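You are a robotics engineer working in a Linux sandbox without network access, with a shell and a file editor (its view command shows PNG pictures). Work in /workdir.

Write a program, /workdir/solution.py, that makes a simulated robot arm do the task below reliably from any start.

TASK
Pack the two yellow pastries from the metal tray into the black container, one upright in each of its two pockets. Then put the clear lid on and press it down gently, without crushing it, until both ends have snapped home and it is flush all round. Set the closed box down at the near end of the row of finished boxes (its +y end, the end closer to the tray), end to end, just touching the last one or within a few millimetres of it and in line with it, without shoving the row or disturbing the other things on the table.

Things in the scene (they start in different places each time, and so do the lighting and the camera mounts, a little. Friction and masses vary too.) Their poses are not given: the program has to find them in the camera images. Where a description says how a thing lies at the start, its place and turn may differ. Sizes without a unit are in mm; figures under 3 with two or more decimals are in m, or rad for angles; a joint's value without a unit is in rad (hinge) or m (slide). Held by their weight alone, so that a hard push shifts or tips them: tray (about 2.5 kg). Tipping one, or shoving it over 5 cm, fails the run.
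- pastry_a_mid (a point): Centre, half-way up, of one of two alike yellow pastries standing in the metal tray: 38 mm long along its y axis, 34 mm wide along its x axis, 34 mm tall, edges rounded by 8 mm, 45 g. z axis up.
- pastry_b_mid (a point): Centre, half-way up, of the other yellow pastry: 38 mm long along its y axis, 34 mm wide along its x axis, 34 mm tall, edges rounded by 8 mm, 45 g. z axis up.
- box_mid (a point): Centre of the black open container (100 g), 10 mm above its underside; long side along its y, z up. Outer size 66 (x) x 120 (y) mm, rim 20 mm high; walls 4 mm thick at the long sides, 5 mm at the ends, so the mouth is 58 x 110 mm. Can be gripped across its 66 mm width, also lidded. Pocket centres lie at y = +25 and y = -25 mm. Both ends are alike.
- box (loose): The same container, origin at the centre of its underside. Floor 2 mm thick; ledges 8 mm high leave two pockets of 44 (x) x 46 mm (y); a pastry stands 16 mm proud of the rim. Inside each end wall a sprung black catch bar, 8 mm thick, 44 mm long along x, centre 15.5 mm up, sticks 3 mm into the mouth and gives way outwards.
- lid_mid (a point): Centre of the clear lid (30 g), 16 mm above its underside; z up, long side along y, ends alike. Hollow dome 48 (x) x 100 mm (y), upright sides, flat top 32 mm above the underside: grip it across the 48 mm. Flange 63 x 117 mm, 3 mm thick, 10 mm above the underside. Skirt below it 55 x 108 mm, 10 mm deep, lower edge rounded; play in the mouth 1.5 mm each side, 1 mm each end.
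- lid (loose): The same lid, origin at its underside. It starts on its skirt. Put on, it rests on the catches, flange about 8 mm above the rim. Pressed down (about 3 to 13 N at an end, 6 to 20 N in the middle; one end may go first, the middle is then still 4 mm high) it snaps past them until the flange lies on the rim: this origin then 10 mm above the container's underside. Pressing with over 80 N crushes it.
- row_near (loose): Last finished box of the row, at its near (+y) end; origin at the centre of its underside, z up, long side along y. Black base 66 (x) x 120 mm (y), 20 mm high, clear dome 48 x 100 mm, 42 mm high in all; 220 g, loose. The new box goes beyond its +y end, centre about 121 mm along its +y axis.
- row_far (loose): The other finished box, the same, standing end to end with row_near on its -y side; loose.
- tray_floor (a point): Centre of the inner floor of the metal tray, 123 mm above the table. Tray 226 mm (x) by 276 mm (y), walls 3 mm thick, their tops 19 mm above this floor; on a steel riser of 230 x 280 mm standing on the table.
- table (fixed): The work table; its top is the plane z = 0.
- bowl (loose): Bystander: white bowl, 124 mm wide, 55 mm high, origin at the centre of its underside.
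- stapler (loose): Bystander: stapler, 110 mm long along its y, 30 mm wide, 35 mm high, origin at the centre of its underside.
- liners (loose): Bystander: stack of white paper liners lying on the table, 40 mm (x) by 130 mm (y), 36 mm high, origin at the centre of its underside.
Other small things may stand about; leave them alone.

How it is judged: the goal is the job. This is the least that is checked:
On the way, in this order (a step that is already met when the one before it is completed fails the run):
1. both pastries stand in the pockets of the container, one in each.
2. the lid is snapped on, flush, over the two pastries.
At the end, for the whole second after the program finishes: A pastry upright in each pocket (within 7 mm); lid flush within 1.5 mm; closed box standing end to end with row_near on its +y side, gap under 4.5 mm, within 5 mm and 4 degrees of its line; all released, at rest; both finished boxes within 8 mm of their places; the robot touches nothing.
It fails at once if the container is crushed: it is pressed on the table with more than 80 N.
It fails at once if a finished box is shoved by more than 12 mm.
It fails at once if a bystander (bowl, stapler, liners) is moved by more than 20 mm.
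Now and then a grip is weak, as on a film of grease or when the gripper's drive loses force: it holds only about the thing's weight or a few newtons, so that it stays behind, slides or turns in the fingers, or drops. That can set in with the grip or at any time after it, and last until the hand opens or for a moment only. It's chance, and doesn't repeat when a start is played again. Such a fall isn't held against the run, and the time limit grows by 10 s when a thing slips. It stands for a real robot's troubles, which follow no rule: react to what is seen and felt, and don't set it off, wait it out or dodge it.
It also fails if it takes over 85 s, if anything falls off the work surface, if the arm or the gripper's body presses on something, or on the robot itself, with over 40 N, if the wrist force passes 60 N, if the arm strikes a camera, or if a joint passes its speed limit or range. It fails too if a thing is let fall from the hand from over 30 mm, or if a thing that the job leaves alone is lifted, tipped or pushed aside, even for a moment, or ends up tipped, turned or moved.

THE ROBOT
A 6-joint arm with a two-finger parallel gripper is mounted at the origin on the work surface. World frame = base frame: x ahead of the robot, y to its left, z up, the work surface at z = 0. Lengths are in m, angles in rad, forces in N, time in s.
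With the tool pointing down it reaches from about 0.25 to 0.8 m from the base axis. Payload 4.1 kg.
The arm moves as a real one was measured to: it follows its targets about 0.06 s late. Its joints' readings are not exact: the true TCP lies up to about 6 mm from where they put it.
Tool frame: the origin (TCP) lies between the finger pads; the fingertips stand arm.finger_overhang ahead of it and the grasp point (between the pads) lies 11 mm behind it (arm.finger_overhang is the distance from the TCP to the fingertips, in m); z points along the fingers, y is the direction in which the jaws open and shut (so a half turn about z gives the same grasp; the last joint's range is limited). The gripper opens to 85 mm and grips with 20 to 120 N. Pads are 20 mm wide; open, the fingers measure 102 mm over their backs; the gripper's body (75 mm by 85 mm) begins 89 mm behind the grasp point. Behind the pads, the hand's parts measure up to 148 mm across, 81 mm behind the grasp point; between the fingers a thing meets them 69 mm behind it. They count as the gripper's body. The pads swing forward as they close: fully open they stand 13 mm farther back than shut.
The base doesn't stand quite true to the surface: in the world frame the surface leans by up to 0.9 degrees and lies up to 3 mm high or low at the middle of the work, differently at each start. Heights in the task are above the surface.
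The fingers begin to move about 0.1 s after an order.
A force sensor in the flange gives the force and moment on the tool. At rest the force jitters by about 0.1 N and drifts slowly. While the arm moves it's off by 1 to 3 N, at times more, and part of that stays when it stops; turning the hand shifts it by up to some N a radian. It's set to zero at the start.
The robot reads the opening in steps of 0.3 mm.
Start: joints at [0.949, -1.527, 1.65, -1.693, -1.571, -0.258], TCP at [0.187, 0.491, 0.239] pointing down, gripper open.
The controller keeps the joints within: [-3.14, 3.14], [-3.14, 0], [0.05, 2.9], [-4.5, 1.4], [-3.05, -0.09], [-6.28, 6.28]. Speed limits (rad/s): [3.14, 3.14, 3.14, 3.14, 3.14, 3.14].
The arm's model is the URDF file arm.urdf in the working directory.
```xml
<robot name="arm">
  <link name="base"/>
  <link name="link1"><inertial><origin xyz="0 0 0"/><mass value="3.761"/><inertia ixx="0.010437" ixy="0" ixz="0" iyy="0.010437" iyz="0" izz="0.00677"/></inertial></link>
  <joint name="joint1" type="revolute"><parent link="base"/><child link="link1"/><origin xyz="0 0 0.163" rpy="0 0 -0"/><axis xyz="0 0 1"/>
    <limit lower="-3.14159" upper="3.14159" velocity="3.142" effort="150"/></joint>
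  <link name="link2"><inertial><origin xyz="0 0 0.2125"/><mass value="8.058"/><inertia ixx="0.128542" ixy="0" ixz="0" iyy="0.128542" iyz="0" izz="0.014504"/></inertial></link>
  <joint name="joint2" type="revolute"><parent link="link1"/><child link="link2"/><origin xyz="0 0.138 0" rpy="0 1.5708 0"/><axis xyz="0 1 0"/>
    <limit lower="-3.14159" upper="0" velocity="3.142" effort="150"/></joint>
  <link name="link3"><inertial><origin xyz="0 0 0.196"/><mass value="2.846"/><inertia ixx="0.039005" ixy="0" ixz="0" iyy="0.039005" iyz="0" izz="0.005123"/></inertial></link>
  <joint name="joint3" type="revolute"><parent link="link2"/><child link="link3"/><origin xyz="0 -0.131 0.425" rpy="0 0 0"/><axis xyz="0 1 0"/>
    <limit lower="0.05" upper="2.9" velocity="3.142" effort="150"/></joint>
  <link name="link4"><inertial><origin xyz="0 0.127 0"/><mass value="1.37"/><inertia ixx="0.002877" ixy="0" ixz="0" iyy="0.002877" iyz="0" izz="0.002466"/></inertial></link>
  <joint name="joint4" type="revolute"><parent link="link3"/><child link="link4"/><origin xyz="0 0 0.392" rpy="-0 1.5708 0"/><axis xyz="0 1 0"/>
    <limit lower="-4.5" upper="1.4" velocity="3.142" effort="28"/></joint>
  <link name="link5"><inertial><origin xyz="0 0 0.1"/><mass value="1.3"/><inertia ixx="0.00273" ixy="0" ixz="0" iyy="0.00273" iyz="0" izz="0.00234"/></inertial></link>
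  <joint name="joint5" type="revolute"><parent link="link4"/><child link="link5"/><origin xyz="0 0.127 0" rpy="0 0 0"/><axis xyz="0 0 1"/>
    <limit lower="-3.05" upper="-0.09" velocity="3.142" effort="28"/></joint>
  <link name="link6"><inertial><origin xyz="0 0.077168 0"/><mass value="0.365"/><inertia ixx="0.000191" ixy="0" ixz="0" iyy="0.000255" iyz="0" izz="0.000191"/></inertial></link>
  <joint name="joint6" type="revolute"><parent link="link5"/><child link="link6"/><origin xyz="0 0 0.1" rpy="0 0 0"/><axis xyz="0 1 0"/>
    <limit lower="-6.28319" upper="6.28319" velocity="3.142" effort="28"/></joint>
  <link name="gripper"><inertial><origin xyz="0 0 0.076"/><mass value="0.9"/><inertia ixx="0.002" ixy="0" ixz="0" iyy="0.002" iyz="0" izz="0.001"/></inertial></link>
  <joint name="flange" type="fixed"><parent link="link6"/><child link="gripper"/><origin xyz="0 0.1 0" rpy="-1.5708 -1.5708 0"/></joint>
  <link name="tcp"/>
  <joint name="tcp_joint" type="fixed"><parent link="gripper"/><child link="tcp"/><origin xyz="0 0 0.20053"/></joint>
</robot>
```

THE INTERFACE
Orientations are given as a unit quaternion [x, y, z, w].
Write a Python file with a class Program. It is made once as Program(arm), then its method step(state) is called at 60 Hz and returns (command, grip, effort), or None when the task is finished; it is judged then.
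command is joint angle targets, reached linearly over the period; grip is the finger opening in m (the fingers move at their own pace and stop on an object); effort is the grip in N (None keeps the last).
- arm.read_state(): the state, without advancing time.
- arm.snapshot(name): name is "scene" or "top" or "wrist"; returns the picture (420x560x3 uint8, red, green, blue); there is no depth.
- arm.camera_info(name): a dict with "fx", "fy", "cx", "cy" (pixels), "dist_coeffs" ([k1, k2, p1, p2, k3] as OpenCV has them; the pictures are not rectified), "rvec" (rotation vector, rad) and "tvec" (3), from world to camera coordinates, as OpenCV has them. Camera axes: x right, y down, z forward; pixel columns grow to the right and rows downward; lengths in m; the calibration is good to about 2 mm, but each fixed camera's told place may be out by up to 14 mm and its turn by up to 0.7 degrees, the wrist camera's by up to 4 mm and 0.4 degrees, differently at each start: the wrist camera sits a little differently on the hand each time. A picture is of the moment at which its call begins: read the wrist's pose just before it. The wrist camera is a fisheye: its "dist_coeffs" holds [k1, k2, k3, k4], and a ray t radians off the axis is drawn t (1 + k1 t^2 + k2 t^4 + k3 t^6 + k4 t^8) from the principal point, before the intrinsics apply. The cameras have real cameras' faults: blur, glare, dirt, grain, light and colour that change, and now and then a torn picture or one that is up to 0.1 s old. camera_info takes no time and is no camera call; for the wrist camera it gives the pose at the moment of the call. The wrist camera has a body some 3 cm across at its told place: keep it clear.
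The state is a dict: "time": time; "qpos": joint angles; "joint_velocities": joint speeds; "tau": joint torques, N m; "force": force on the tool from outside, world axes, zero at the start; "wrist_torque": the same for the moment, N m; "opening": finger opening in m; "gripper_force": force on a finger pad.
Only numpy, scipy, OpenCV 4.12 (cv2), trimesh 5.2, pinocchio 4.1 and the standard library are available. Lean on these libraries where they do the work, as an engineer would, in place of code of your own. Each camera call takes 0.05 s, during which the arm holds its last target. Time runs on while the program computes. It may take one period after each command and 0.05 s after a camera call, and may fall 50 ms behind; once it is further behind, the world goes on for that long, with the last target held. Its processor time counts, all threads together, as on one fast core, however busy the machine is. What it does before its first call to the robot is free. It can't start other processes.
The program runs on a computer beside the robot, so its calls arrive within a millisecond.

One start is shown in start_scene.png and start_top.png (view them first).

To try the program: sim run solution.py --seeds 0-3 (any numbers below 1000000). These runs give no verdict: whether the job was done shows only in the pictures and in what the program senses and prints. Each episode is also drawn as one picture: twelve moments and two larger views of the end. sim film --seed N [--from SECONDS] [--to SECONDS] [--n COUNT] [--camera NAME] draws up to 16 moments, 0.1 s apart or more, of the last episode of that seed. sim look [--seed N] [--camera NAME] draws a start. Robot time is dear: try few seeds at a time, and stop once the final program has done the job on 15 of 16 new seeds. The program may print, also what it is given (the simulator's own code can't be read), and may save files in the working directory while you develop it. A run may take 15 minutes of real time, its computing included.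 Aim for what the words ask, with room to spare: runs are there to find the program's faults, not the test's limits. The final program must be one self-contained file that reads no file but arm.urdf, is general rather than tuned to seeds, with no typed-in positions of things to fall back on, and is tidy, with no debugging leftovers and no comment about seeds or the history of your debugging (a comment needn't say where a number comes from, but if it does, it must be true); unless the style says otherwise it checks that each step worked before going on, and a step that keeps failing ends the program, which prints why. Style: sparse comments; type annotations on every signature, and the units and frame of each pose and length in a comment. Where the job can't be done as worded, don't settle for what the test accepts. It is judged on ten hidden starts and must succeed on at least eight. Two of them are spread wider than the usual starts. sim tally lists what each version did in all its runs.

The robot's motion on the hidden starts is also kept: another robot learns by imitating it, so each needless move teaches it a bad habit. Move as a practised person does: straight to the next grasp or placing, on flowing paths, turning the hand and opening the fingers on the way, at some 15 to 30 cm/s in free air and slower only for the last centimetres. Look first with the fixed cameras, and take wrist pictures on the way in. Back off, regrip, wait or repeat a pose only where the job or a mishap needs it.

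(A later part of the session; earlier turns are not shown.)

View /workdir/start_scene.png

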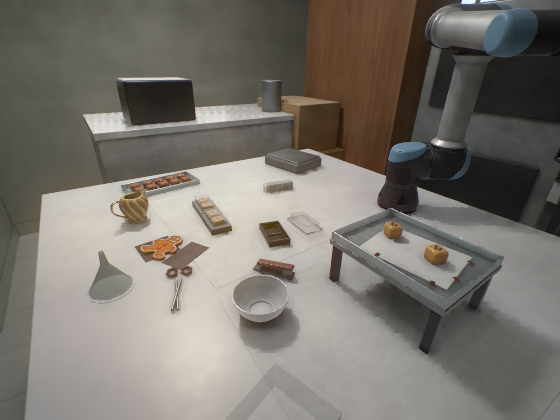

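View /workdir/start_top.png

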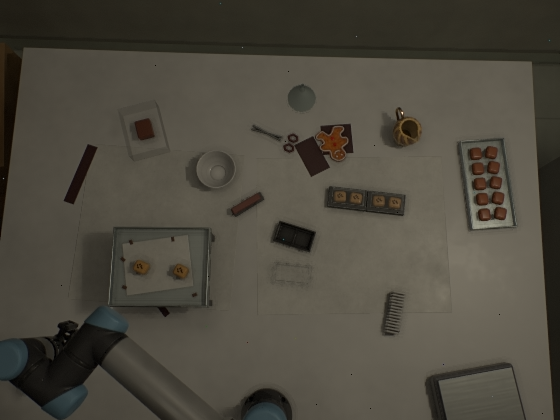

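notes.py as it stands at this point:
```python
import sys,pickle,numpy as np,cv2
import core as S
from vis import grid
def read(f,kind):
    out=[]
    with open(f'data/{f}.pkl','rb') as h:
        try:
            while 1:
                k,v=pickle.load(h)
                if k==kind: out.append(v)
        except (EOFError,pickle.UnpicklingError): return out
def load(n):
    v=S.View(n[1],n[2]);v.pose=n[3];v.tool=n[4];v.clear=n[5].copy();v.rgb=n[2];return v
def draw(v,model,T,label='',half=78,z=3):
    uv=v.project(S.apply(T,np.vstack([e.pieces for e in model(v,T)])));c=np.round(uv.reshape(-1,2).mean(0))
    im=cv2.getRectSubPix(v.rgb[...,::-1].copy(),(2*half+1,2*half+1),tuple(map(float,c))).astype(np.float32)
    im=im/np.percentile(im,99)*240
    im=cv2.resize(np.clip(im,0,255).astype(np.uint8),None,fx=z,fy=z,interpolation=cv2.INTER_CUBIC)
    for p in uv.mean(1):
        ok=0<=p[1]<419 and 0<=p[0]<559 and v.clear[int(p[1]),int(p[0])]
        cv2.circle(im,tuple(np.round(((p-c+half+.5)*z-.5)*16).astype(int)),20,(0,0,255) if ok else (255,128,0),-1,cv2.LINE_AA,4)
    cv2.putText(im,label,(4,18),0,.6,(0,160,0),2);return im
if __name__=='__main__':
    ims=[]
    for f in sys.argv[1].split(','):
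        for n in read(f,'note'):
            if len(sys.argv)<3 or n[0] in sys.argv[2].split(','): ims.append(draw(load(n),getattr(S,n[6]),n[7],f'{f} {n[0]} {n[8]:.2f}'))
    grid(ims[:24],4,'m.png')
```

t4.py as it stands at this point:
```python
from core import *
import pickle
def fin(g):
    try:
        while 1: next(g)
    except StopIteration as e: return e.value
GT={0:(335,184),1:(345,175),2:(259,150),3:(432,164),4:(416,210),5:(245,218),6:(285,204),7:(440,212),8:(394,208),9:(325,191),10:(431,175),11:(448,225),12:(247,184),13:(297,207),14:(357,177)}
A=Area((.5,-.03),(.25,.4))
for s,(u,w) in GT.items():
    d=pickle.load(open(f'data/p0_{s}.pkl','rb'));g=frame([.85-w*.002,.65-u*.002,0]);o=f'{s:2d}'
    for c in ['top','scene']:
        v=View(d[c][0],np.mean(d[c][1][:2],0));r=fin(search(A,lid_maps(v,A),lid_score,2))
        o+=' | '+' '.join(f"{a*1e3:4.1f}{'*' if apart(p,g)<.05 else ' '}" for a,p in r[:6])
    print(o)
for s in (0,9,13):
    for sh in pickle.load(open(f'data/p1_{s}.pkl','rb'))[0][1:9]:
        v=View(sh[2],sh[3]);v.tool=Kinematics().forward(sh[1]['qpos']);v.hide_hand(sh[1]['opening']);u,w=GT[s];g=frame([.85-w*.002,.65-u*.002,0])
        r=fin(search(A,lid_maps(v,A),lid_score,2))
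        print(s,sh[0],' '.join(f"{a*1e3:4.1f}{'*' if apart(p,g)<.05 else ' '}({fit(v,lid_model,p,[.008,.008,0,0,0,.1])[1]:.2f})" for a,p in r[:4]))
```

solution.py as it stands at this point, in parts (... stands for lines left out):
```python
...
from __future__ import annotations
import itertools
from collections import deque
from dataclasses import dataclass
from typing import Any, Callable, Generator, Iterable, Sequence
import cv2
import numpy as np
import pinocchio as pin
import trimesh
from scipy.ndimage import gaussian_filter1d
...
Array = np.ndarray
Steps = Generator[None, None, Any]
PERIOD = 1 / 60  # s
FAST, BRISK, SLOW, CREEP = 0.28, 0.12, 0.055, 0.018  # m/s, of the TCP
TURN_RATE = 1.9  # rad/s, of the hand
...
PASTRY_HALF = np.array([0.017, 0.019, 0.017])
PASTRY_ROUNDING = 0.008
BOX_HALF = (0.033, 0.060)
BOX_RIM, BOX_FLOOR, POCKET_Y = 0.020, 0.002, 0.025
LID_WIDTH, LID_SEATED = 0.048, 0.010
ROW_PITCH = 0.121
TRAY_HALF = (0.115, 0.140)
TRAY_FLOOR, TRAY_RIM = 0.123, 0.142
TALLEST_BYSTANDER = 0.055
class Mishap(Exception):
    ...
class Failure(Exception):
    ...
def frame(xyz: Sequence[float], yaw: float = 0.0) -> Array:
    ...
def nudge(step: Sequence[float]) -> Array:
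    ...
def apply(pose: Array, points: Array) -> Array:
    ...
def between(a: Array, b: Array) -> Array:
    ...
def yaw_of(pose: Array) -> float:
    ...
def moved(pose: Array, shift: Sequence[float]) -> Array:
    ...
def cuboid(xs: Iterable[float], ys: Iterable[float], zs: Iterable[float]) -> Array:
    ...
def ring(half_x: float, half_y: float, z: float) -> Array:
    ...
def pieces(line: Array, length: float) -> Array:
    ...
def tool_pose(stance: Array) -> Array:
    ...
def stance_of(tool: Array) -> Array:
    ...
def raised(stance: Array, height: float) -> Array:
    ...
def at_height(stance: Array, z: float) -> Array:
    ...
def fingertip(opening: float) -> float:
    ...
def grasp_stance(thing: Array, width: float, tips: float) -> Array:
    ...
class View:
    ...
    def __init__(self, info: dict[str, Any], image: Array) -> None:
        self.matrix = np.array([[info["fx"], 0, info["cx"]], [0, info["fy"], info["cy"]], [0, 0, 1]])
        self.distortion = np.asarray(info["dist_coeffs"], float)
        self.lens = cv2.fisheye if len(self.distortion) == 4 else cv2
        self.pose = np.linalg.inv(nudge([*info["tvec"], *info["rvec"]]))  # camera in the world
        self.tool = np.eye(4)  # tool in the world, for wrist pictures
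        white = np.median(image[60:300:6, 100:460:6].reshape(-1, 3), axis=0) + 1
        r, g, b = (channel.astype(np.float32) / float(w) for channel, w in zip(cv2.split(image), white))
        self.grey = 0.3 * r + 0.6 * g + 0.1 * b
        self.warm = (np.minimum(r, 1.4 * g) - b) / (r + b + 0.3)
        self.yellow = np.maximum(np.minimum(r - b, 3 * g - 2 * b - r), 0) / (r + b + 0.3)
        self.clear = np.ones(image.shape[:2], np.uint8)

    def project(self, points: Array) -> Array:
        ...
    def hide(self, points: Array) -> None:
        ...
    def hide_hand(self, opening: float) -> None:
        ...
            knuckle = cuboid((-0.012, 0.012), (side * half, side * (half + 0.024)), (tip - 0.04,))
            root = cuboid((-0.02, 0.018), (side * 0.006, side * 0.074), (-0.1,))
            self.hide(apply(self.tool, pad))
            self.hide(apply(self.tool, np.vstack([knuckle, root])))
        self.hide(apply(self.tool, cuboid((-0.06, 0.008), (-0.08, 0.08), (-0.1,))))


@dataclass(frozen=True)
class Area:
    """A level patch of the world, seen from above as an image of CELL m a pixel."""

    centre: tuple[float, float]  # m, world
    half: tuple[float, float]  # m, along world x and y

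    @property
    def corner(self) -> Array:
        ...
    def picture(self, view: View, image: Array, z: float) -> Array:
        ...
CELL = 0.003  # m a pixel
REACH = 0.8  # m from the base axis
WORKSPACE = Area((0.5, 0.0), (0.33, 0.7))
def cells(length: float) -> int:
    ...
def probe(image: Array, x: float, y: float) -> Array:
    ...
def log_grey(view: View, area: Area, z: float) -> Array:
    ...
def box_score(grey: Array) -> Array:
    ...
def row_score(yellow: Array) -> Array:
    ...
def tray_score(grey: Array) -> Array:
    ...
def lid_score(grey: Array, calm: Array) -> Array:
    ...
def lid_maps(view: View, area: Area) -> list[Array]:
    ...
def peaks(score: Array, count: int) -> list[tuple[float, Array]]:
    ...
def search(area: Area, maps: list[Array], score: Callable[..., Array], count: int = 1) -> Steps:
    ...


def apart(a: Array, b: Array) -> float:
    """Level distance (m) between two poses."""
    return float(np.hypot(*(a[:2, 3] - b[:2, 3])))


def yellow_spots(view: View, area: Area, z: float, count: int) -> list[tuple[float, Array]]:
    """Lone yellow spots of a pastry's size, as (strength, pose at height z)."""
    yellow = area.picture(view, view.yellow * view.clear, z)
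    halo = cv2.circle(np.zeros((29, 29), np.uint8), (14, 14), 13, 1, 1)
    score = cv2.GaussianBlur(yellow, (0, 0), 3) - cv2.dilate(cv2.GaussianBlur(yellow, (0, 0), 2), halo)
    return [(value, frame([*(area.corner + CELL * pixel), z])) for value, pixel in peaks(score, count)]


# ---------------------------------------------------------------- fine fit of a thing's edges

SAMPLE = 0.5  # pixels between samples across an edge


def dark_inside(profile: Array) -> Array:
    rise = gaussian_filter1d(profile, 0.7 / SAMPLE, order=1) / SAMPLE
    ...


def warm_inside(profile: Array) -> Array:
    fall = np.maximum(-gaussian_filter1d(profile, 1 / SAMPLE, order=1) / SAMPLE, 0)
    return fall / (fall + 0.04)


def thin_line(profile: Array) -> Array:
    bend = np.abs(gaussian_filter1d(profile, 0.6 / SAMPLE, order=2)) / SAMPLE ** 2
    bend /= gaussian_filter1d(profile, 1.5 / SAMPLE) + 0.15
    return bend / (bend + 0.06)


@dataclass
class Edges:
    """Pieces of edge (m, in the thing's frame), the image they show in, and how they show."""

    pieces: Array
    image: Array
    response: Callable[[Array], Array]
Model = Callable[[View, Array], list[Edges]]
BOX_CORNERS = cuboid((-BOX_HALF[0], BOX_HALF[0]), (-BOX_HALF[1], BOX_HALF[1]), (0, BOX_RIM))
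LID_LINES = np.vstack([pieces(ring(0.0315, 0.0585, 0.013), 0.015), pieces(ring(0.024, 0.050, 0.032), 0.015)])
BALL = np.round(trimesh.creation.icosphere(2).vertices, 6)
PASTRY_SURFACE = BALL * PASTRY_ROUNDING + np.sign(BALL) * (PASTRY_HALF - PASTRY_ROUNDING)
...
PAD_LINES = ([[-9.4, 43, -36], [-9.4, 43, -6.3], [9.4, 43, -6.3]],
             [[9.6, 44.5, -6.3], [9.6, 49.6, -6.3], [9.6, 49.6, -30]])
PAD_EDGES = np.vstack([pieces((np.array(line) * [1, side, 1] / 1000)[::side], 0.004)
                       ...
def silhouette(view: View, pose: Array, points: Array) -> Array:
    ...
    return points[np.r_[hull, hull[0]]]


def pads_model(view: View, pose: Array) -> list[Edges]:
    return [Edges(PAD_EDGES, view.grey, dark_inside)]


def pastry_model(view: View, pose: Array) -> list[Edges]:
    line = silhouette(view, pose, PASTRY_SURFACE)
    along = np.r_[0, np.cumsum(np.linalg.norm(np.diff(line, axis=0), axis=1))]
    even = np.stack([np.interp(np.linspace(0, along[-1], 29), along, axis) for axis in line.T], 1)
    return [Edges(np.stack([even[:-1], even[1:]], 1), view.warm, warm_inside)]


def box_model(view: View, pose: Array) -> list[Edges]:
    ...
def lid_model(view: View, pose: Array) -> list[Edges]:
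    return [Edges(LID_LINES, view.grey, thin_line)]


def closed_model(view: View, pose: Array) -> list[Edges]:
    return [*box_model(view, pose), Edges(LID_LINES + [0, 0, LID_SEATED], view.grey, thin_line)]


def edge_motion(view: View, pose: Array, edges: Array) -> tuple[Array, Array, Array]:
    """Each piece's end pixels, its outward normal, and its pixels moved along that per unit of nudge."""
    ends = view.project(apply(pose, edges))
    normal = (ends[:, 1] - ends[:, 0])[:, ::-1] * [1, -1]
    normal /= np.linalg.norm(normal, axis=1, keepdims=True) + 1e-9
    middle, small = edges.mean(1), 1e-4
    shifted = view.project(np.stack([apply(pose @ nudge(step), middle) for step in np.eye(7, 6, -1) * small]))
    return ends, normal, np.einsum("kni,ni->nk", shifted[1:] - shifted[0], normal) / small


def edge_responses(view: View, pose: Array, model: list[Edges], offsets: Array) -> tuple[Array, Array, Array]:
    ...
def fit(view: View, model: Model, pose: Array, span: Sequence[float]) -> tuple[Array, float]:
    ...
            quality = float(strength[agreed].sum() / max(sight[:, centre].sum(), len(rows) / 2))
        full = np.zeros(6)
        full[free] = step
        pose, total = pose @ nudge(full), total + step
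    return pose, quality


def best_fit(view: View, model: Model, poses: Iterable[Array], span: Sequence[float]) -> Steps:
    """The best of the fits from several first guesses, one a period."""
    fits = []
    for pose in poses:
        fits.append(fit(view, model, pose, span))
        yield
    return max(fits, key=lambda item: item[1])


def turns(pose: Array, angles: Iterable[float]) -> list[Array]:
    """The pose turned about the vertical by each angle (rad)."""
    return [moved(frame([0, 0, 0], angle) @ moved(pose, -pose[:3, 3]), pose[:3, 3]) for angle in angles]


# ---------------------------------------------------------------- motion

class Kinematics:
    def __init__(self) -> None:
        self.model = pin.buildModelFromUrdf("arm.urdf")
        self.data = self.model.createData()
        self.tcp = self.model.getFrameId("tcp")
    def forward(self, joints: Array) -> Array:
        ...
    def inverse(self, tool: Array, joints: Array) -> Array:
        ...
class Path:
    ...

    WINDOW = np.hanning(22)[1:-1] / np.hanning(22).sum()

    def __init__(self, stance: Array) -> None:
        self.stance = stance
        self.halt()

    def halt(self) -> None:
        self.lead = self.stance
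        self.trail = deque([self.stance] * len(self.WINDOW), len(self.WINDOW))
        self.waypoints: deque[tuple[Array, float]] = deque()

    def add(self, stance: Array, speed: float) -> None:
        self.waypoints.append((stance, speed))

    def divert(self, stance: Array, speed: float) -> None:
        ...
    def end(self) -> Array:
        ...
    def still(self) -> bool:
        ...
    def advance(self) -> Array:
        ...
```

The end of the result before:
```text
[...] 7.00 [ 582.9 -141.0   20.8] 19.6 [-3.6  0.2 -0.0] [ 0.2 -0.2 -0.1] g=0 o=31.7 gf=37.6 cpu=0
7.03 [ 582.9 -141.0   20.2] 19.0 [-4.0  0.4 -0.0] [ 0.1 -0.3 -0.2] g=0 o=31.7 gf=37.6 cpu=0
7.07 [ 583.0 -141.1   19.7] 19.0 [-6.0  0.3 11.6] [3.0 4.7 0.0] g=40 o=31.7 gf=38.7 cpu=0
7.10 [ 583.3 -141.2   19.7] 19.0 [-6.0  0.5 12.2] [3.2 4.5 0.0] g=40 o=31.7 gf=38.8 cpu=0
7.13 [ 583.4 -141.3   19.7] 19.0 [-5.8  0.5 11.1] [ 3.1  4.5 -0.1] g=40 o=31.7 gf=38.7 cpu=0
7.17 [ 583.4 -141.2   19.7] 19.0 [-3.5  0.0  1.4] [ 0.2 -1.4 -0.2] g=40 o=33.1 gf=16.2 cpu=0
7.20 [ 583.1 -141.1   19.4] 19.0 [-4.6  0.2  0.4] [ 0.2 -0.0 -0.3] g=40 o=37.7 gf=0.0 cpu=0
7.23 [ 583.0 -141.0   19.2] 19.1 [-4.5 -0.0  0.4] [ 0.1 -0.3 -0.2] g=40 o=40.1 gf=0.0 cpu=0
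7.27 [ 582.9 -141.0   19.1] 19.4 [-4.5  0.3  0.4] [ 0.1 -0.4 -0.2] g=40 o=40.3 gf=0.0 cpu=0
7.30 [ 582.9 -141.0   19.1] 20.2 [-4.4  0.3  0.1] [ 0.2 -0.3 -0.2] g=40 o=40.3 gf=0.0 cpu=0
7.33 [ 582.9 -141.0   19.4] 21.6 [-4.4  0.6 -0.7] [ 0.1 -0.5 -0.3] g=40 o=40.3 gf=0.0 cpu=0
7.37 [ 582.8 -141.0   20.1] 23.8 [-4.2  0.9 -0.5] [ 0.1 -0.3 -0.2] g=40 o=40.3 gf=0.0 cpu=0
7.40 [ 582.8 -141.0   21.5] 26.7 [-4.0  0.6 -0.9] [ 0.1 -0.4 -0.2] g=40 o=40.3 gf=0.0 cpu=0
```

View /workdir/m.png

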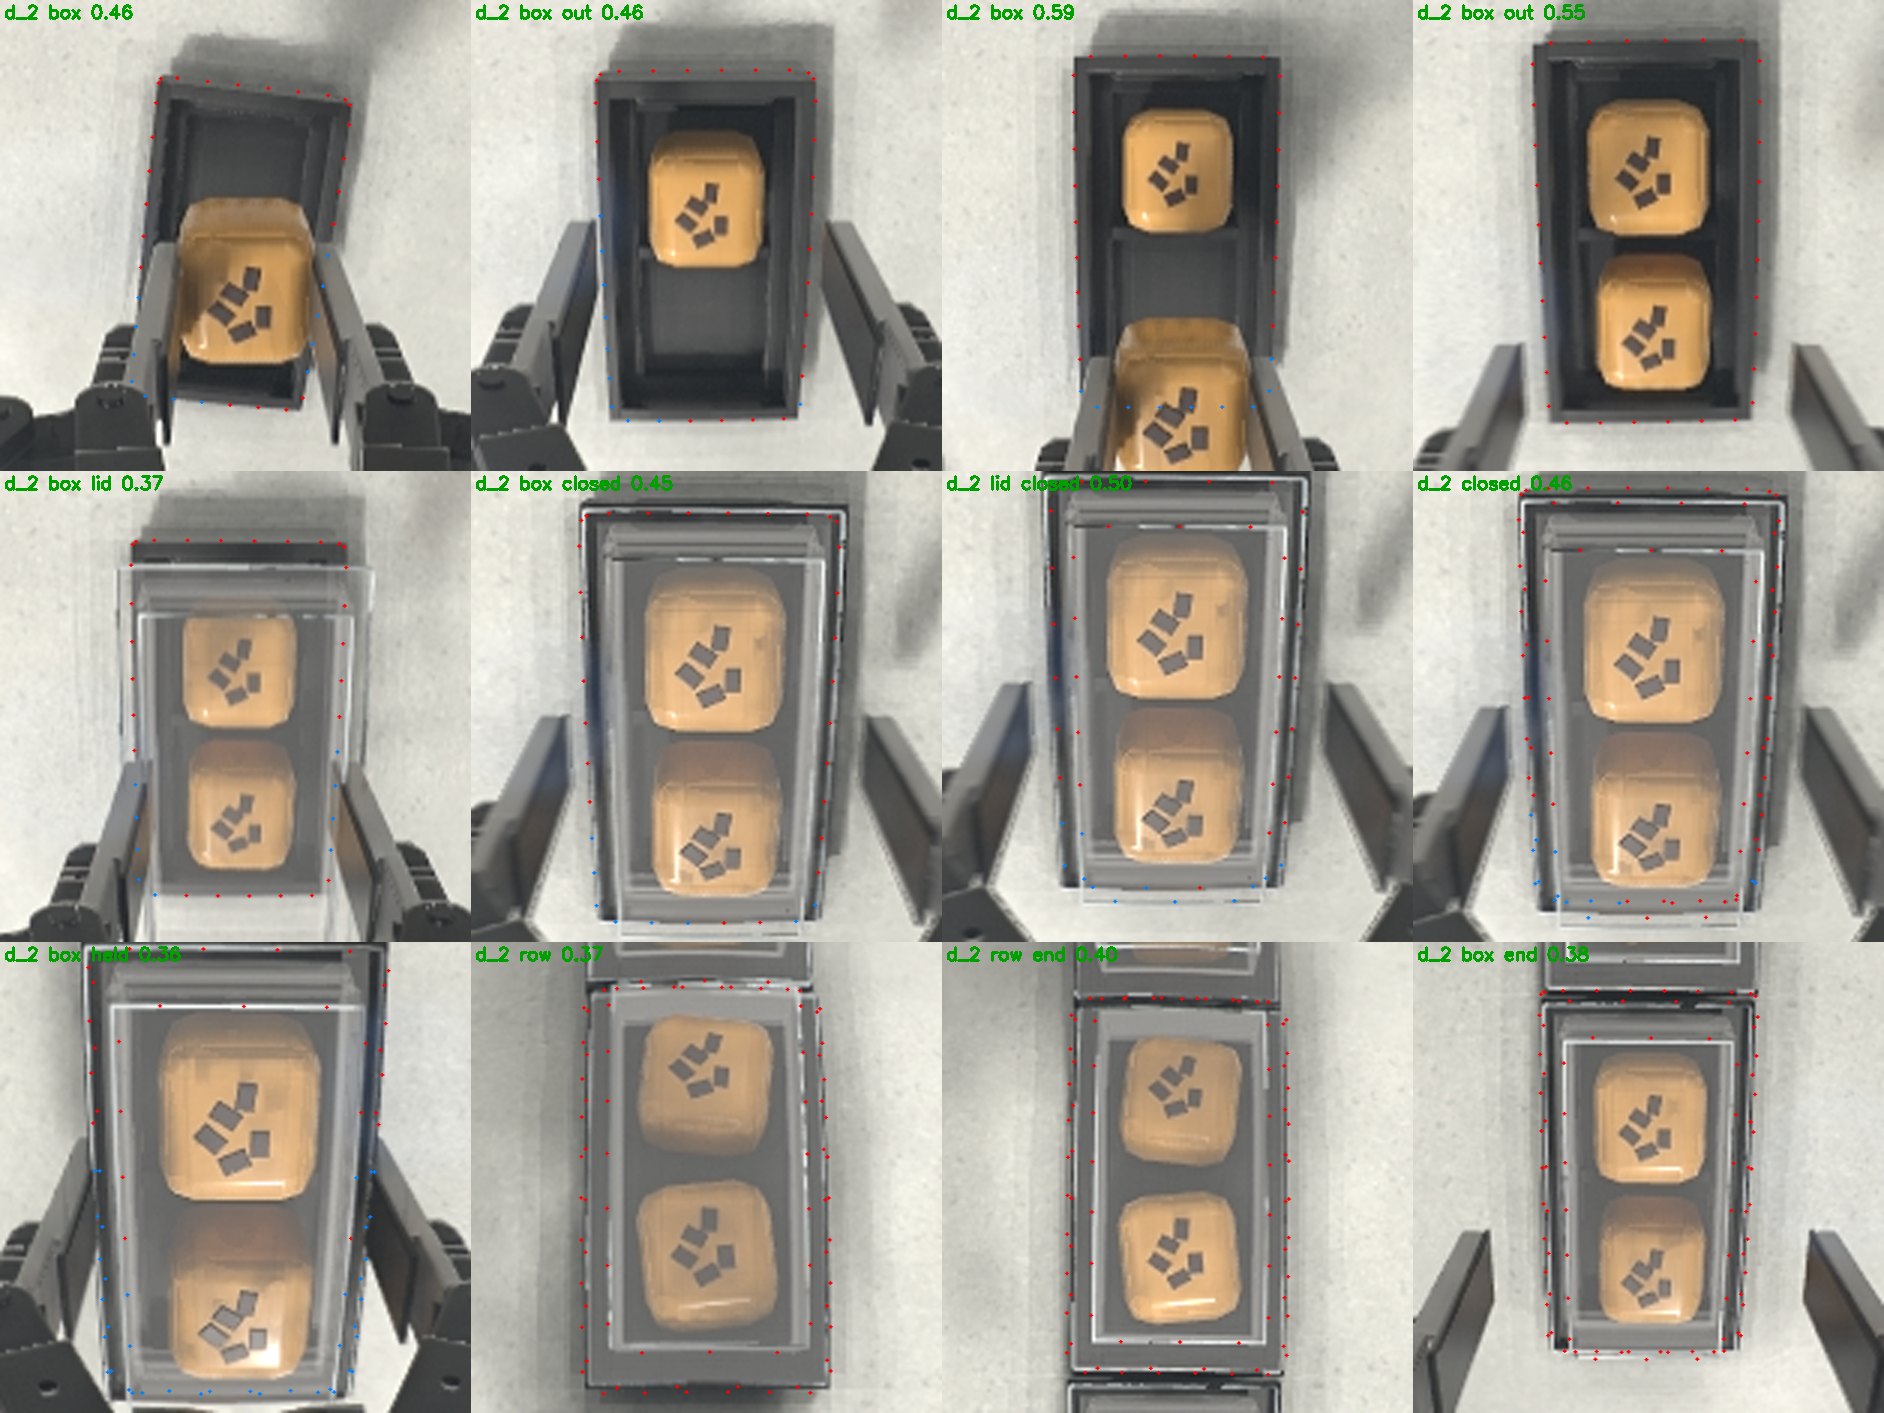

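```bash
cd /workdir; cat > t5.py <<'E'
from core import *
import core as S,pickle
from notes import read,load,draw,grid
np.set_printoptions(precision=1,suppress=True,linewidth=200)
def bright(profile):
    bend = np.maximum(-gaussian_filter1d(profile, 0.6 / SAMPLE, order=2),0) / SAMPLE ** 2
    bend /= gaussian_filter1d(profile, 1.5 / SAMPLE) + 0.15
    return bend / (bend + 0.1)
def m1(v,T): return [Edges(LID_LINES+[0,0,.01],v.grey,bright)]
def m2(v,T): return m1(v,T)+box_model(v,T)
ims=[]
for f in ['d_1','d_2']:
    for n in read(f,'note'):
        if n[0] in('closed','box held','row','row end','box end'):
            v=load(n);o=f'{f} {n[0]:9s}'
            for m in (m1,m2):
                T,q=fit(v,m,n[7],[.005,.005,.008,0,0,.03]);T,q=fit(v,m,T,[.002,.002,.003,0,0,.01]);o+=f' | {T[:3,3]*1e3} {np.degrees(yaw_of(T)):.1f} {q:.2f}'
                if m is m1 and (f=='d_2' or n[0][:3]=='row' and n[0]!='row'): ims.append(draw(v,m2,T,n[0],half=84,z=4))
            print(o)
grid(ims,3,'m.png')
E
python3 t5.py
```

View /workdir/m.png

```text
d_1 closed    | [484.5 136.1  -3.3] -1.1 0.45 | [484.5 132.8  -3.6] -1.2 0.33
d_1 box held  | [ 484.5 -243.5   38.5] 10.2 0.33 | [ 487.4 -246.    43.3] 10.4 0.25
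d_1 row       | [ 516.  -387.8   -5.4] 7.2 0.55 | [ 515.9 -387.9   -4.5] 7.3 0.44
d_1 row end   | [ 516.4 -389.5   -5.6] 7.4 0.62 | [ 515.8 -390.     2.3] 6.9 0.40
d_1 box end   | [ 501.1 -265.6    2.6] 8.4 0.33 | [ 501.  -269.8   -1.3] 7.4 0.29
d_2 closed    | [ 577.3 -118.2   -6.6] 18.4 0.62 | [ 577.2 -118.    -7. ] 18.4 0.39
d_2 box held  | [ 641.9 -218.6   37.5] -19.2 0.53 | [ 642.2 -218.5   37.4] -19.8 0.43
d_2 row       | [ 596.2 -347.2  -11.1] -19.3 0.57 | [ 596.3 -347.1  -10.8] -19.3 0.38
d_2 row end   | [ 596.4 -346.8  -10.6] -19.3 0.66 | [ 595.  -349.1   -4. ] -19.5 0.31
d_2 box end   | [ 637.3 -231.7   -7.4] -18.8 0.68 | [ 637.3 -231.8   -6.7] -19.0 0.50
```

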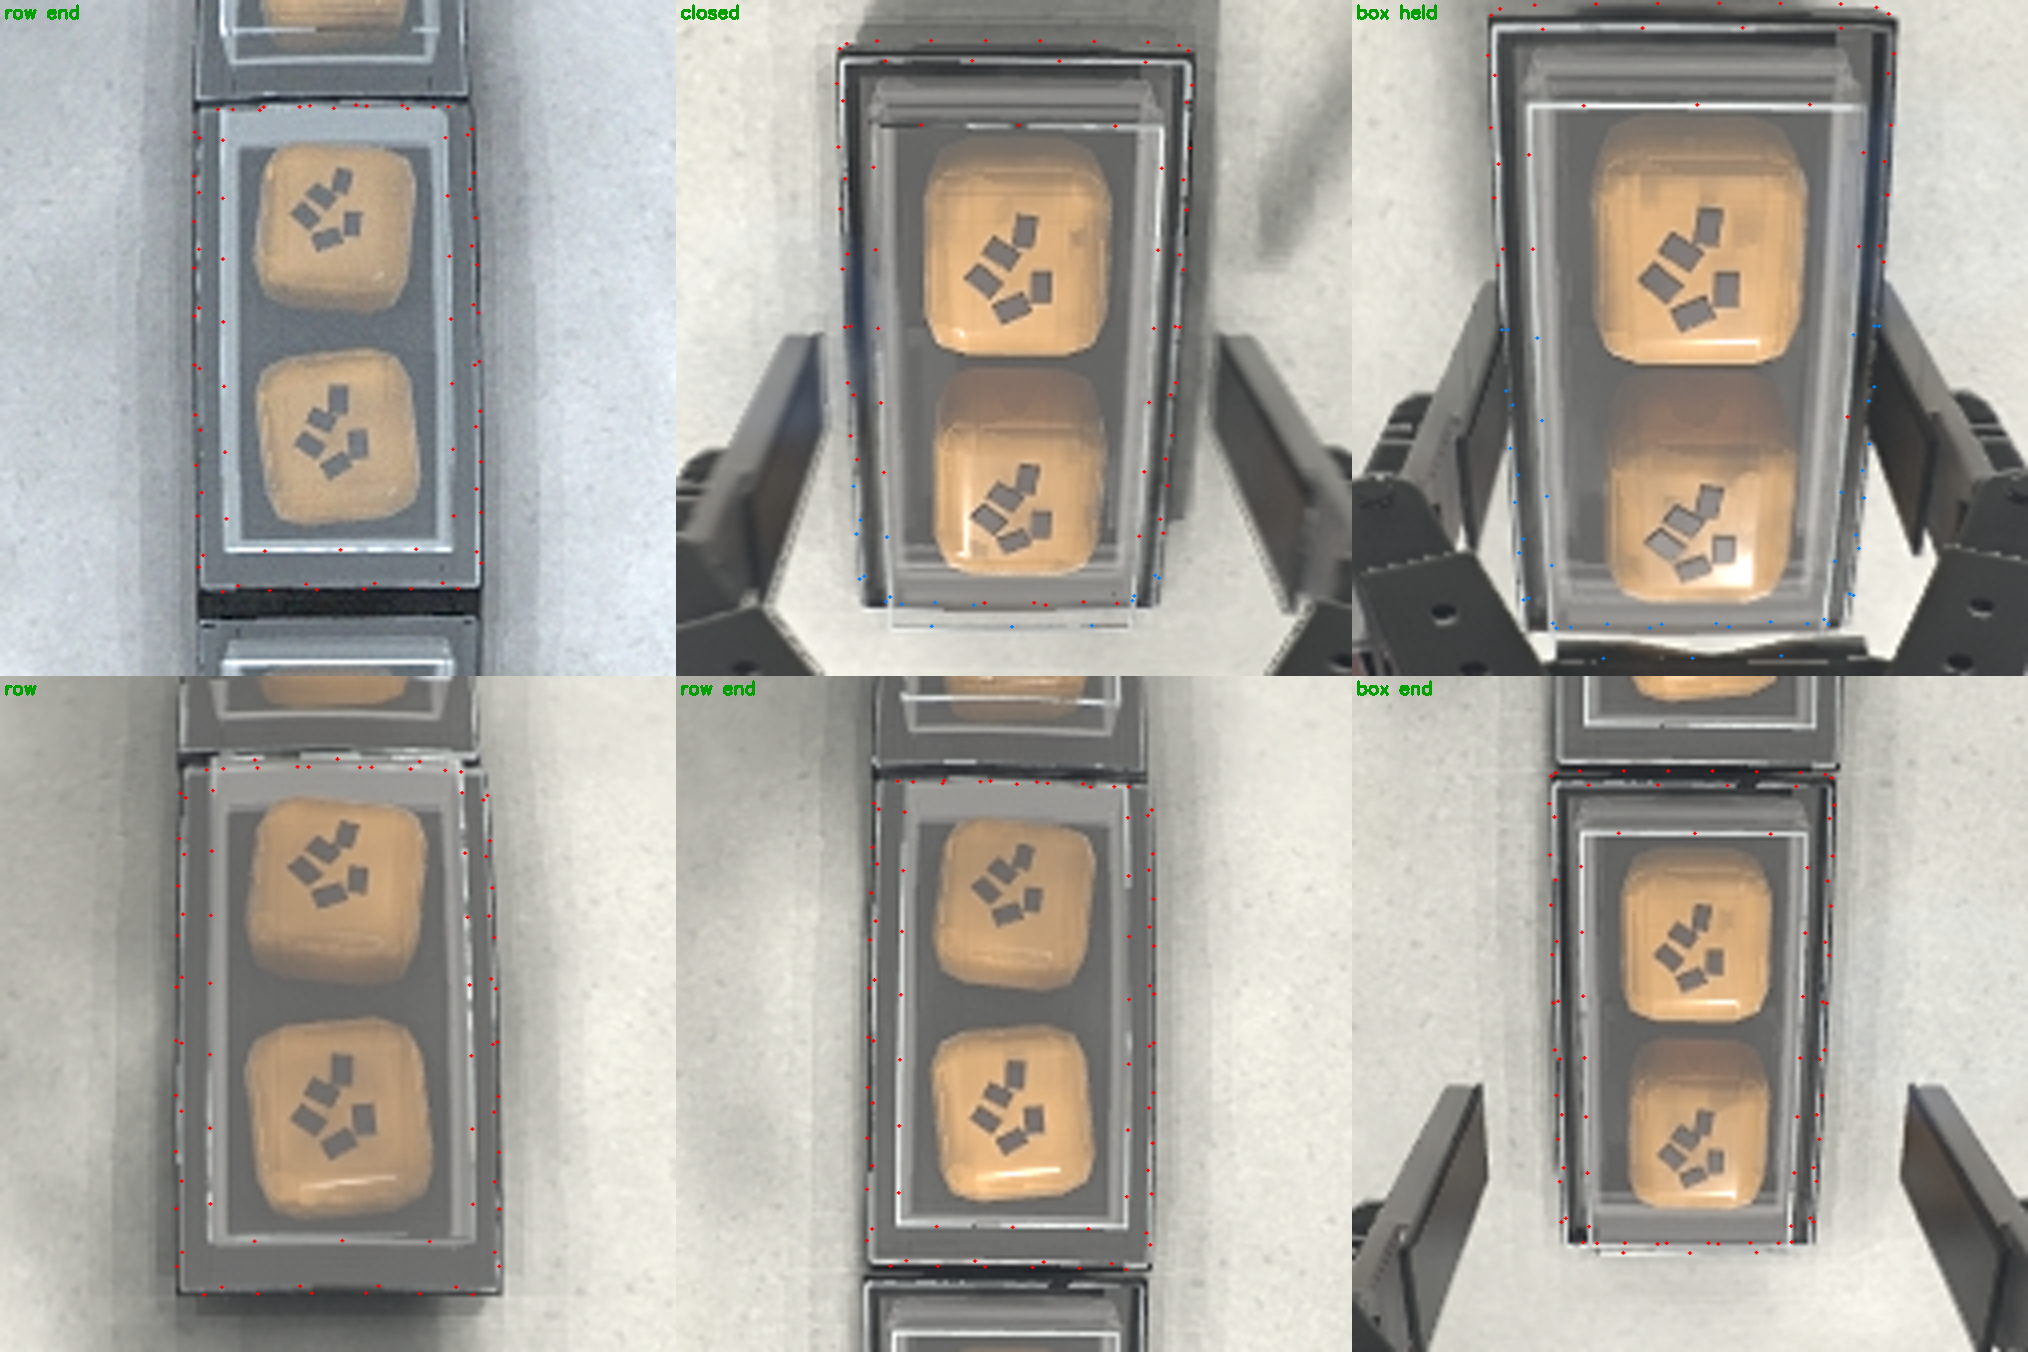

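```bash
cd /workdir; cat > gr.py <<'E'
import sys
from notes import read
for f in sys.argv[1:]:
    last=None;print(f)
    for st,p,g,c in read(f,'log'):
        k=(st['opening']*1e3,st['gripper_force'])
        if g==0 and k[1]>0.5 and (last is None or abs(k[0]-last[0])>.5 or abs(k[1]-last[1])>3): print(f"  {st['time']:.2f} z={p[2]*1e3:.0f} o={k[0]:.1f} f={k[1]:.1f}",end=';');last=k
        if g>0 and last: print();last=None
    print(' max cpu',sorted([round(l[3]*1e3) for l in read(f,'log')])[-12:])
E
python3 gr.py d_1 d_2
```

```text
d_1
  3.18 z=143 o=34.7 f=2.4;  3.20 z=143 o=32.5 f=29.1;
  9.38 z=143 o=32.3 f=26.2;  9.40 z=143 o=32.0 f=30.9;
  16.53 z=21 o=46.3 f=25.3;  16.55 z=21 o=45.5 f=40.2;  18.95 z=34 o=45.5 f=43.3;
  20.25 z=4 o=66.2 f=2.3;  20.27 z=4 o=64.0 f=35.2;  20.28 z=4 o=62.9 f=50.5;  20.48 z=8 o=62.7 f=55.0;
 max cpu [21, 23, 29, 29, 31, 33, 35, 37, 44, 51, 55, 85]
d_2
  3.18 z=143 o=34.7 f=13.7;  3.20 z=143 o=33.4 f=29.2;  5.08 z=148 o=32.0 f=28.6;  5.10 z=147 o=31.7 f=38.1;  5.15 z=144 o=32.8 f=24.9;  5.17 z=143 o=33.6 f=6.9;  5.25 z=137 o=31.7 f=37.7;
  10.93 z=143 o=34.7 f=0.5;  10.95 z=143 o=32.3 f=26.9;  10.97 z=143 o=32.3 f=31.4;
  18.93 z=18 o=46.5 f=27.1;  18.95 z=18 o=45.5 f=41.1;
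  23.42 z=-3 o=64.0 f=36.5;  23.43 z=-3 o=62.9 f=54.0;
 max cpu [15, 19, 26, 30, 31, 31, 32, 36, 42, 44, 55, 106]
```

```bash
cd /workdir; python3 - <<'E'
s=open('core.py').read()
s=s.replace('''        self.clear = np.ones(image.shape[:2], np.uint8)
''','''        self.clear = np.pad(np.ones(np.subtract(image.shape[:2], 6), np.uint8), 3)
''')
a=s.index('def yellow_spots');b=s.index('# ---------------------------------------------------------------- fine')
s=s[:a]+'''def yellow_spots(view: View, area: Area, z: float, count: int) -> list[tuple[float, Array]]:
    """Yellow spots of a pastry's size, as (strength, pose at height z)."""
    yellow = area.picture(view, view.yellow * view.clear, z)
    halo = cv2.circle(np.zeros((25, 25), np.float32), (12, 12), 12, 1, 1)
    score = cv2.GaussianBlur(yellow, (0, 0), 3) - 1.5 * cv2.filter2D(yellow, -1, halo / halo.sum())
    return [(value, frame([*(area.corner + CELL * pixel), z])) for value, pixel in peaks(score, count)]


'''+s[b:]
a=s.index('def thin_line');b=s.index('@dataclass\nclass Edges')
s=s[:a]+'''def bend(profile: Array) -> Array:
    curvature = gaussian_filter1d(profile, 0.6 / SAMPLE, order=2) / SAMPLE ** 2
    return curvature / (gaussian_filter1d(profile, 1.5 / SAMPLE) + 0.15)


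def thin_line(profile: Array) -> Array:
    line = np.abs(bend(profile))
    return line / (line + 0.06)


def bright_line(profile: Array) -> Array:
    line = np.maximum(-bend(profile), 0)
    return line / (line + 0.1)


'''+s[b:]
s=s.replace('''    return [*box_model(view, pose), Edges(LID_LINES + [0, 0, LID_SEATED], view.grey, thin_line)]
''','''    return [Edges(LID_LINES + [0, 0, LID_SEATED], view.grey, bright_line)]


def marks_show(view: View, pastry: Array, face: Array) -> bool:
    """Whether the dark marks of a pastry's top are seen on the face with this normal (its own frame)."""
    sight = between(pastry, view.pose)[:3, 3]
    if sight @ face < 0.25 * np.linalg.norm(sight):
        return False
    patch = np.mgrid[-0.008:0.008:13j, -0.008:0.008:13j].T @ np.eye(3)[np.abs(face) < 0.5] + face * PASTRY_HALF
    pixels = view.project(apply(pastry, patch)).astype(np.float32)
    grey, warm, clear = (cv2.remap(image, pixels, None, cv2.INTER_LINEAR) for image in (view.grey, view.warm, view.clear))
    dark = (grey < 0.8 * np.percentile(grey, 80)) & (warm < 0.6 * np.percentile(warm, 80))
    return bool(clear.mean() > 0.9 and dark.mean() > 0.1)
''')
a=s.index('def best_fit');b=s.index('# ---------------------------------------------------------------- motion')
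s=s[:a]+'''def best_fit(view: View, model: Model, guesses: Iterable[Array], *spans: Sequence[float]) -> Steps:
    """Fit each guess within the first span, then refine the best within the others; one fit a period."""
    fits = []
    for guess in guesses:
        fits.append(fit(view, model, guess, spans[0]))
        yield
    pose, quality = max(fits, key=lambda item: item[1])
    for span in spans[1:]:
        pose, quality = fit(view, model, pose, span)
        yield
    return pose, quality


def turns(pose: Array, degrees: Iterable[float]) -> list[Array]:
    return [pose @ frame([0, 0, 0], np.radians(angle)) for angle in degrees]


def level(pose: Array, z: float) -> Array:
    """The pose stood upright at height z (m), its yaw within a quarter turn of zero."""
    return frame([*pose[:2, 3], z], (yaw_of(pose) + np.pi / 2) % np.pi - np.pi / 2)


def lean(pose: Array) -> float:
    """Angle (rad) between the pose's z axis and the vertical."""
    return float(np.arccos(min(pose[2, 2], 1.0)))


def outside(pose: Array, half: Sequence[float], points: Array) -> Array:
    """Level distance (m) of world points from the rectangle of these half sizes round a pose."""
    local = apply(np.linalg.inv(pose), points)[..., :2]
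    return np.linalg.norm(np.maximum(np.abs(local) - half, 0), axis=-1)


'''+s[b:]
s=s.replace('''    def halt(self) -> None:
        self.lead = self.stance
''','''    def halt(self, stance: Array) -> None:
        self.stance = self.lead = stance
''').replace('''        self.stance = stance
        self.halt()
''','''        self.halt(stance)
''')
open('core.py','w').write(s)
E
cat > t6.py <<'E'
from core import *
import core as S,pickle
from notes import read,load
from t4 import fin
E
sed -i 's/^for s,(u,w) in GT.items():/for s,(u,w) in GT.items() if __name__=="__main__" else []:/; s/^for s in (0,9,13):/for s in (0,9,13) if __name__=="__main__" else []:/' t4.py
cat >> t6.py <<'E'
from t4 import GT
np.set_printoptions(precision=0,suppress=True,linewidth=200)
K=Kinematics()
ang=np.linspace(0,2*np.pi,12,endpoint=False)
HAND=np.vstack([np.c_[.0375*np.cos(ang),.0425*np.sin(ang),ang*0-.1],cuboid((-.018,.018),(-.074,.074),(-.092,))])
for s in range(16):
    d=pickle.load(open(f'data/p0_{s}.pkl','rb'));top=View(d['top'][0],np.mean(d['top'][1][:2],0));w=View(d['wrist'][0],d['wrist'][1][0]);w.tool=K.forward(d['state']['qpos']);w.hide_hand(.085)
    A=yellow_spots(top,WORKSPACE,.15,5);B=yellow_spots(w,WORKSPACE,.14,5)
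    pairs=sorted(((a+b,p,q) for a,p in A for b,q in B if apart(p,q)<.05),key=lambda i:-i[0])
    area=Area(tuple(np.mean([p[1][:2,3] for p in pairs[:2]],0)),(.24,.24))
    tr=fin(search(area,[log_grey(top,area,.142)],tray_score));tray=tr[0][1]
    bx=fin(search(WORKSPACE,[log_grey(top,WORKSPACE,.015)],box_score,2));box=max(bx,key=lambda b: b[0] * np.clip((REACH - np.hypot(*b[1][:2, 3])) / 0.1, 0.1, 1))[1]
    c=lambda T:outside(tray,TRAY_HALF,apply(tool_pose(grasp_stance(T,.05,0)),HAND)).min()*1e3
    o=''
    if s in GT:
        u,v=GT[s];g=frame([.85-v*.002,.65-u*.002,0]);l=max([fit(top,lid_model,x,[.01,.01,0,0,0,.2]) for x in turns(g,(-20,0,20))],key=lambda i:i[1])[0];o=f'lid {c(l):.0f}'
    print(s,[round(p[0],2) for p in pairs],[between(tray,p[1])[:2,3]*1e3 for p in pairs[:2]],f'{tr[0][0]/tr[1][0]:.1f} box {c(box):.0f} pocket {c(box@frame([0,.025,0])):.0f}',o,[(round(np.degrees(yaw_of(T))),round(q,2)) for T,q in [fin(best_fit(w,pastry_model,turns(p[2],range(-75,90,30)),[.006,.006,0,0,0,.3])) for p in pairs[:2]]])
for f in ['d_1','d_2']:
    print([(n[0],[int(marks_show(load(n),n[7],x)) for x in np.vstack([np.eye(3),-np.eye(3)])]) for n in read(f,'note') if n[6]=='pastry_model'])
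E
python3 t6.py
```

```text
0 [0.33, 0.33] [array([ 3., 55.]), array([ 18., -52.])] 4.3 box 433 pocket 411 lid 255 [(-22, 0.67), (28, 0.61)]
1 [0.28, 0.22] [array([ 6., 34.]), array([ -9., -67.])] 3.7 box 125 pocket 101 lid 318 [(34, 0.43), (28, 0.43)]
2 [0.32, 0.31] [array([  4., -58.]), array([-13.,  49.])] 2.5 box 338 pocket 313 lid 85 [(-41, 0.42), (-27, 0.46)]
3 [0.27, 0.22, 0.21] [array([-29., -65.]), array([-29., -65.])] 6.5 box 144 pocket 121 lid 319 [(63, 0.55), (59, 0.3)]
4 [0.38, 0.36] [array([30., 51.]), array([ 15., -60.])] 1.5 box 261 pocket 238 lid 431 [(94, 0.43), (-15, 0.41)]
5 [0.34, 0.27, 0.21, 0.2] [array([-30.,  59.]), array([-27., -68.])] 10.3 box 149 pocket 132 lid 3 [(-22, 0.57), (62, 0.65)]
6 [0.27, 0.26, 0.24, 0.22] [array([12., 39.]), array([ 33., -54.])] 4.8 box 202 pocket 182 lid 60 [(-10, 0.48), (68, 0.47)]
7 [0.29, 0.29, 0.27, 0.25] [array([-15., -52.]), array([18., 43.])] 7.0 box 129 pocket 104 lid 294 [(13, 0.54), (-35, 0.57)]
8 [0.35, 0.32, 0.23] [array([-23.,  52.]), array([ 28., -58.])] 4.1 box 61 pocket 36 lid 254 [(-15, 0.53), (9, 0.56)]
9 [0.35, 0.33, 0.31] [array([-27.,  45.]), array([ 18., -48.])] 5.6 box 259 pocket 235 lid 96 [(62, 0.5), (30, 0.46)]
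10 [0.34, 0.32] [array([-3., 57.]), array([  3., -75.])] 5.5 box 253 pocket 229 lid 457 [(-7, 0.45), (28, 0.55)]
11 [0.26, 0.24] [array([70., 49.]), array([  5., -40.])] 1.2 box 331 pocket 309 lid 486 [(92, 0.45), (-14, 0.27)]
12 [0.31, 0.29] [array([25., 54.]), array([ -7., -72.])] 3.8 box 330 pocket 304 lid 52 [(-86, 0.5), (64, 0.55)]
13 [0.24, 0.12] [array([31., 55.]), array([31., 55.])] 15.0 box 362 pocket 337 lid 78 [(14, 0.67), (-40, 0.09)]
14 [0.26, 0.25, 0.2] [array([  9., -52.]), array([-3., 52.])] 5.1 box 38 pocket 14 lid 153 [(-77, 0.44), (59, 0.39)]
15 [0.34, 0.29] [array([-6., 58.]), array([  3., -73.])] 3.2 box 250 pocket 225  [(31, 0.52), (83, 0.4)]
[('pastry', [0, 0, 0, 0, 0, 0]), ('other', [0, 0, 1, 0, 0, 0]), ('held', [0, 0, 1, 0, 0, 0]), ('packed', [0, 0, 1, 0, 0, 0]), ('pastry', [0, 0, 0, 0, 0, 0]), ('held', [0, 0, 1, 0, 0, 0]), ('packed', [0, 0, 1, 0, 0, 0])]
[('pastry', [0, 0, 1, 0, 0, 0]), ('other', [0, 0, 1, 0, 0, 0]), ('held', [0, 0, 1, 0, 0, 0]), ('packed', [0, 0, 1, 0, 0, 0]), ('pastry', [0, 0, 1, 0, 1, 0]), ('held', [0, 0, 1, 0, 0, 0]), ('packed', [0, 0, 1, 0, 0, 0])]
```

```bash
cd /workdir; python3 - <<'E'
s=open('core.py').read()
a=s.index('def yellow_spots');b=s.index('# ---------------------------------------------------------------- fine')
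s=s[:a]+'''def yellow_spots(view: View, area: Area, z: float, count: int) -> list[tuple[float, Array]]:
    """Lone yellow spots of a pastry's size, as (strength, pose at height z)."""
    yellow = area.picture(view, view.yellow * view.clear, z)
    halo = cv2.circle(np.zeros((29, 29), np.uint8), (14, 14), 13, 1, 1)
    score = cv2.GaussianBlur(yellow, (0, 0), 3) - cv2.dilate(cv2.GaussianBlur(yellow, (0, 0), 2), halo)
    return [(value, frame([*(area.corner + CELL * pixel), z])) for value, pixel in peaks(score, count)]


'''+s[b:]
a=s.index('def marks_show');b=s.index('def edge_motion')
s=s[:a]+'''def marks(view: View, pastry: Array, face: Array) -> float:
    """How strongly the dark marks of a pastry's top show on the face with this normal (its own frame)."""
    sight = between(pastry, view.pose)[:3, 3]
    patch = np.mgrid[-0.011:0.011:23j, -0.011:0.011:23j].T @ np.eye(3)[np.abs(face) < 0.5] + face * PASTRY_HALF
    pixels = view.project(apply(pastry, patch)).astype(np.float32)
    grey, clear = (cv2.remap(image, pixels, None, cv2.INTER_LINEAR) for image in (view.grey, view.clear))
    if sight @ face < 0.3 * np.linalg.norm(sight) or clear.mean() < 0.9:
        return 0.0
    filled = cv2.morphologyEx(grey, cv2.MORPH_CLOSE, np.ones((9, 9)))
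    return float(np.percentile((1 - grey / (filled + 1e-6))[3:-3, 3:-3], 80))


'''+s[b:]
open('core.py','w').write(s)
E
cat > t7.py <<'E'
from core import *
import core as S,pickle
from notes import read,load
from t4 import fin
np.set_printoptions(precision=2,suppress=True,linewidth=200)
K=Kinematics();F=np.vstack([np.eye(3),-np.eye(3)])
N=[n for f in ['d_1','d_2'] for n in read(f,'note') if n[6]=='pastry_model']
for n in N: print(n[0],np.array([marks(load(n),n[7],x) for x in F]))
for s in range(8):
    d=pickle.load(open(f'data/p0_{s}.pkl','rb'));w=View(d['wrist'][0],d['wrist'][1][0]);w.tool=K.forward(d['state']['qpos']);w.hide_hand(.085)
    for a,p in yellow_spots(w,Area((.5,.35),(.13,.2)),.14,2):
        T,q=fin(best_fit(w,pastry_model,turns(p,range(-75,90,30)),[.006,.006,0,0,0,.3]));print(s,round(q,2),np.array([marks(w,T,x) for x in F]))
# shape
from scipy.optimize import minimize
V=[(load(n),n[7]) for n in N if n[0]=='packed']+[(load(n),moved(n[7],[0,0,-.003])) for n in N if n[0] in('pastry','other')]
def ev(p):
    r=p[3]/1e3;S.PASTRY_SURFACE=BALL*r+np.sign(BALL)*(p[:3]/1e3-r)
    return [fit(v,pastry_model,T,[.002,.002,0,0,0,.05])[1] for v,T in V]
for p in [(17,19,17,8),(16.5,18.5,16.5,8),(16.5,18.5,16.5,7),(17,19,17,9),(16.5,18.5,15.5,7),(16,18,16,7),(17,19,16,8)]: e=np.array(ev(np.array(p)));print(p,e,e.mean())
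E
python3 t7.py
```

```text
pastry [0.   0.   0.43 0.   0.   0.  ]
other [0.   0.   0.54 0.   0.   0.  ]
held [0.   0.   0.55 0.   0.02 0.  ]
packed [0.   0.   0.56 0.   0.05 0.  ]
pastry [0.   0.   0.44 0.   0.02 0.  ]
held [0.   0.   0.52 0.   0.02 0.  ]
packed [0.   0.   0.57 0.   0.06 0.  ]
pastry [0.   0.   0.37 0.   0.01 0.  ]
other [0.   0.   0.52 0.   0.   0.  ]
held [0.   0.   0.45 0.   0.05 0.  ]
packed [0.   0.   0.47 0.   0.01 0.  ]
pastry [0.   0.   0.32 0.   0.   0.  ]
held [0.   0.   0.46 0.   0.06 0.  ]
packed [0.   0.   0.48 0.   0.01 0.  ]
0 0.67 [0.   0.   0.56 0.01 0.   0.  ]
0 0.61 [0.   0.01 0.52 0.   0.   0.  ]
1 0.43 [0.   0.05 0.57 0.04 0.   0.  ]
1 0.43 [0.   0.03 0.63 0.   0.   0.  ]
2 0.43 [0.02 0.07 0.5  0.   0.   0.  ]
2 0.49 [0.   0.   0.54 0.02 0.   0.  ]
3 0.55 [0.   0.   0.38 0.   0.   0.  ]
3 0.55 [0.01 0.02 0.37 0.   0.   0.  ]
4 0.43 [0.   0.01 0.54 0.   0.   0.  ]
4 0.39 [0.   0.03 0.54 0.   0.   0.  ]
5 0.55 [0.   0.   0.46 0.01 0.   0.  ]
5 0.6 [0.   0.01 0.41 0.   0.   0.  ]
6 0.47 [0.   0.   0.4  0.04 0.03 0.  ]
6 0.5 [0.   0.   0.32 0.04 0.   0.  ]
7 0.54 [0.   0.   0.33 0.   0.   0.  ]
7 0.59 [0.   0.01 0.34 0.02 0.   0.  ]
(17, 19, 17, 8) [0.45 0.5  0.59 0.55 0.41 0.56 0.37 0.41 0.37 0.27] 0.44712108714239934
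(16.5, 18.5, 16.5, 8) [0.45 0.48 0.27 0.35 0.54 0.68 0.56 0.48 0.63 0.46] 0.4903435638972691
(16.5, 18.5, 16.5, 7) [0.47 0.52 0.49 0.42 0.51 0.68 0.53 0.48 0.51 0.41] 0.5033837011882237
(17, 19, 17, 9) [0.47 0.48 0.45 0.4  0.52 0.63 0.51 0.47 0.44 0.35] 0.4724752800805228
(16.5, 18.5, 15.5, 7) [0.45 0.48 0.36 0.38 0.54 0.68 0.53 0.46 0.51 0.44] 0.4820790801729474
(16, 18, 16, 7) [0.36 0.35 0.3  0.31 0.45 0.58 0.5  0.46 0.63 0.45] 0.43780874865395686
(17, 19, 16, 8) [0.47 0.43 0.51 0.47 0.49 0.58 0.47 0.45 0.4  0.31] 0.45716073172433036
```

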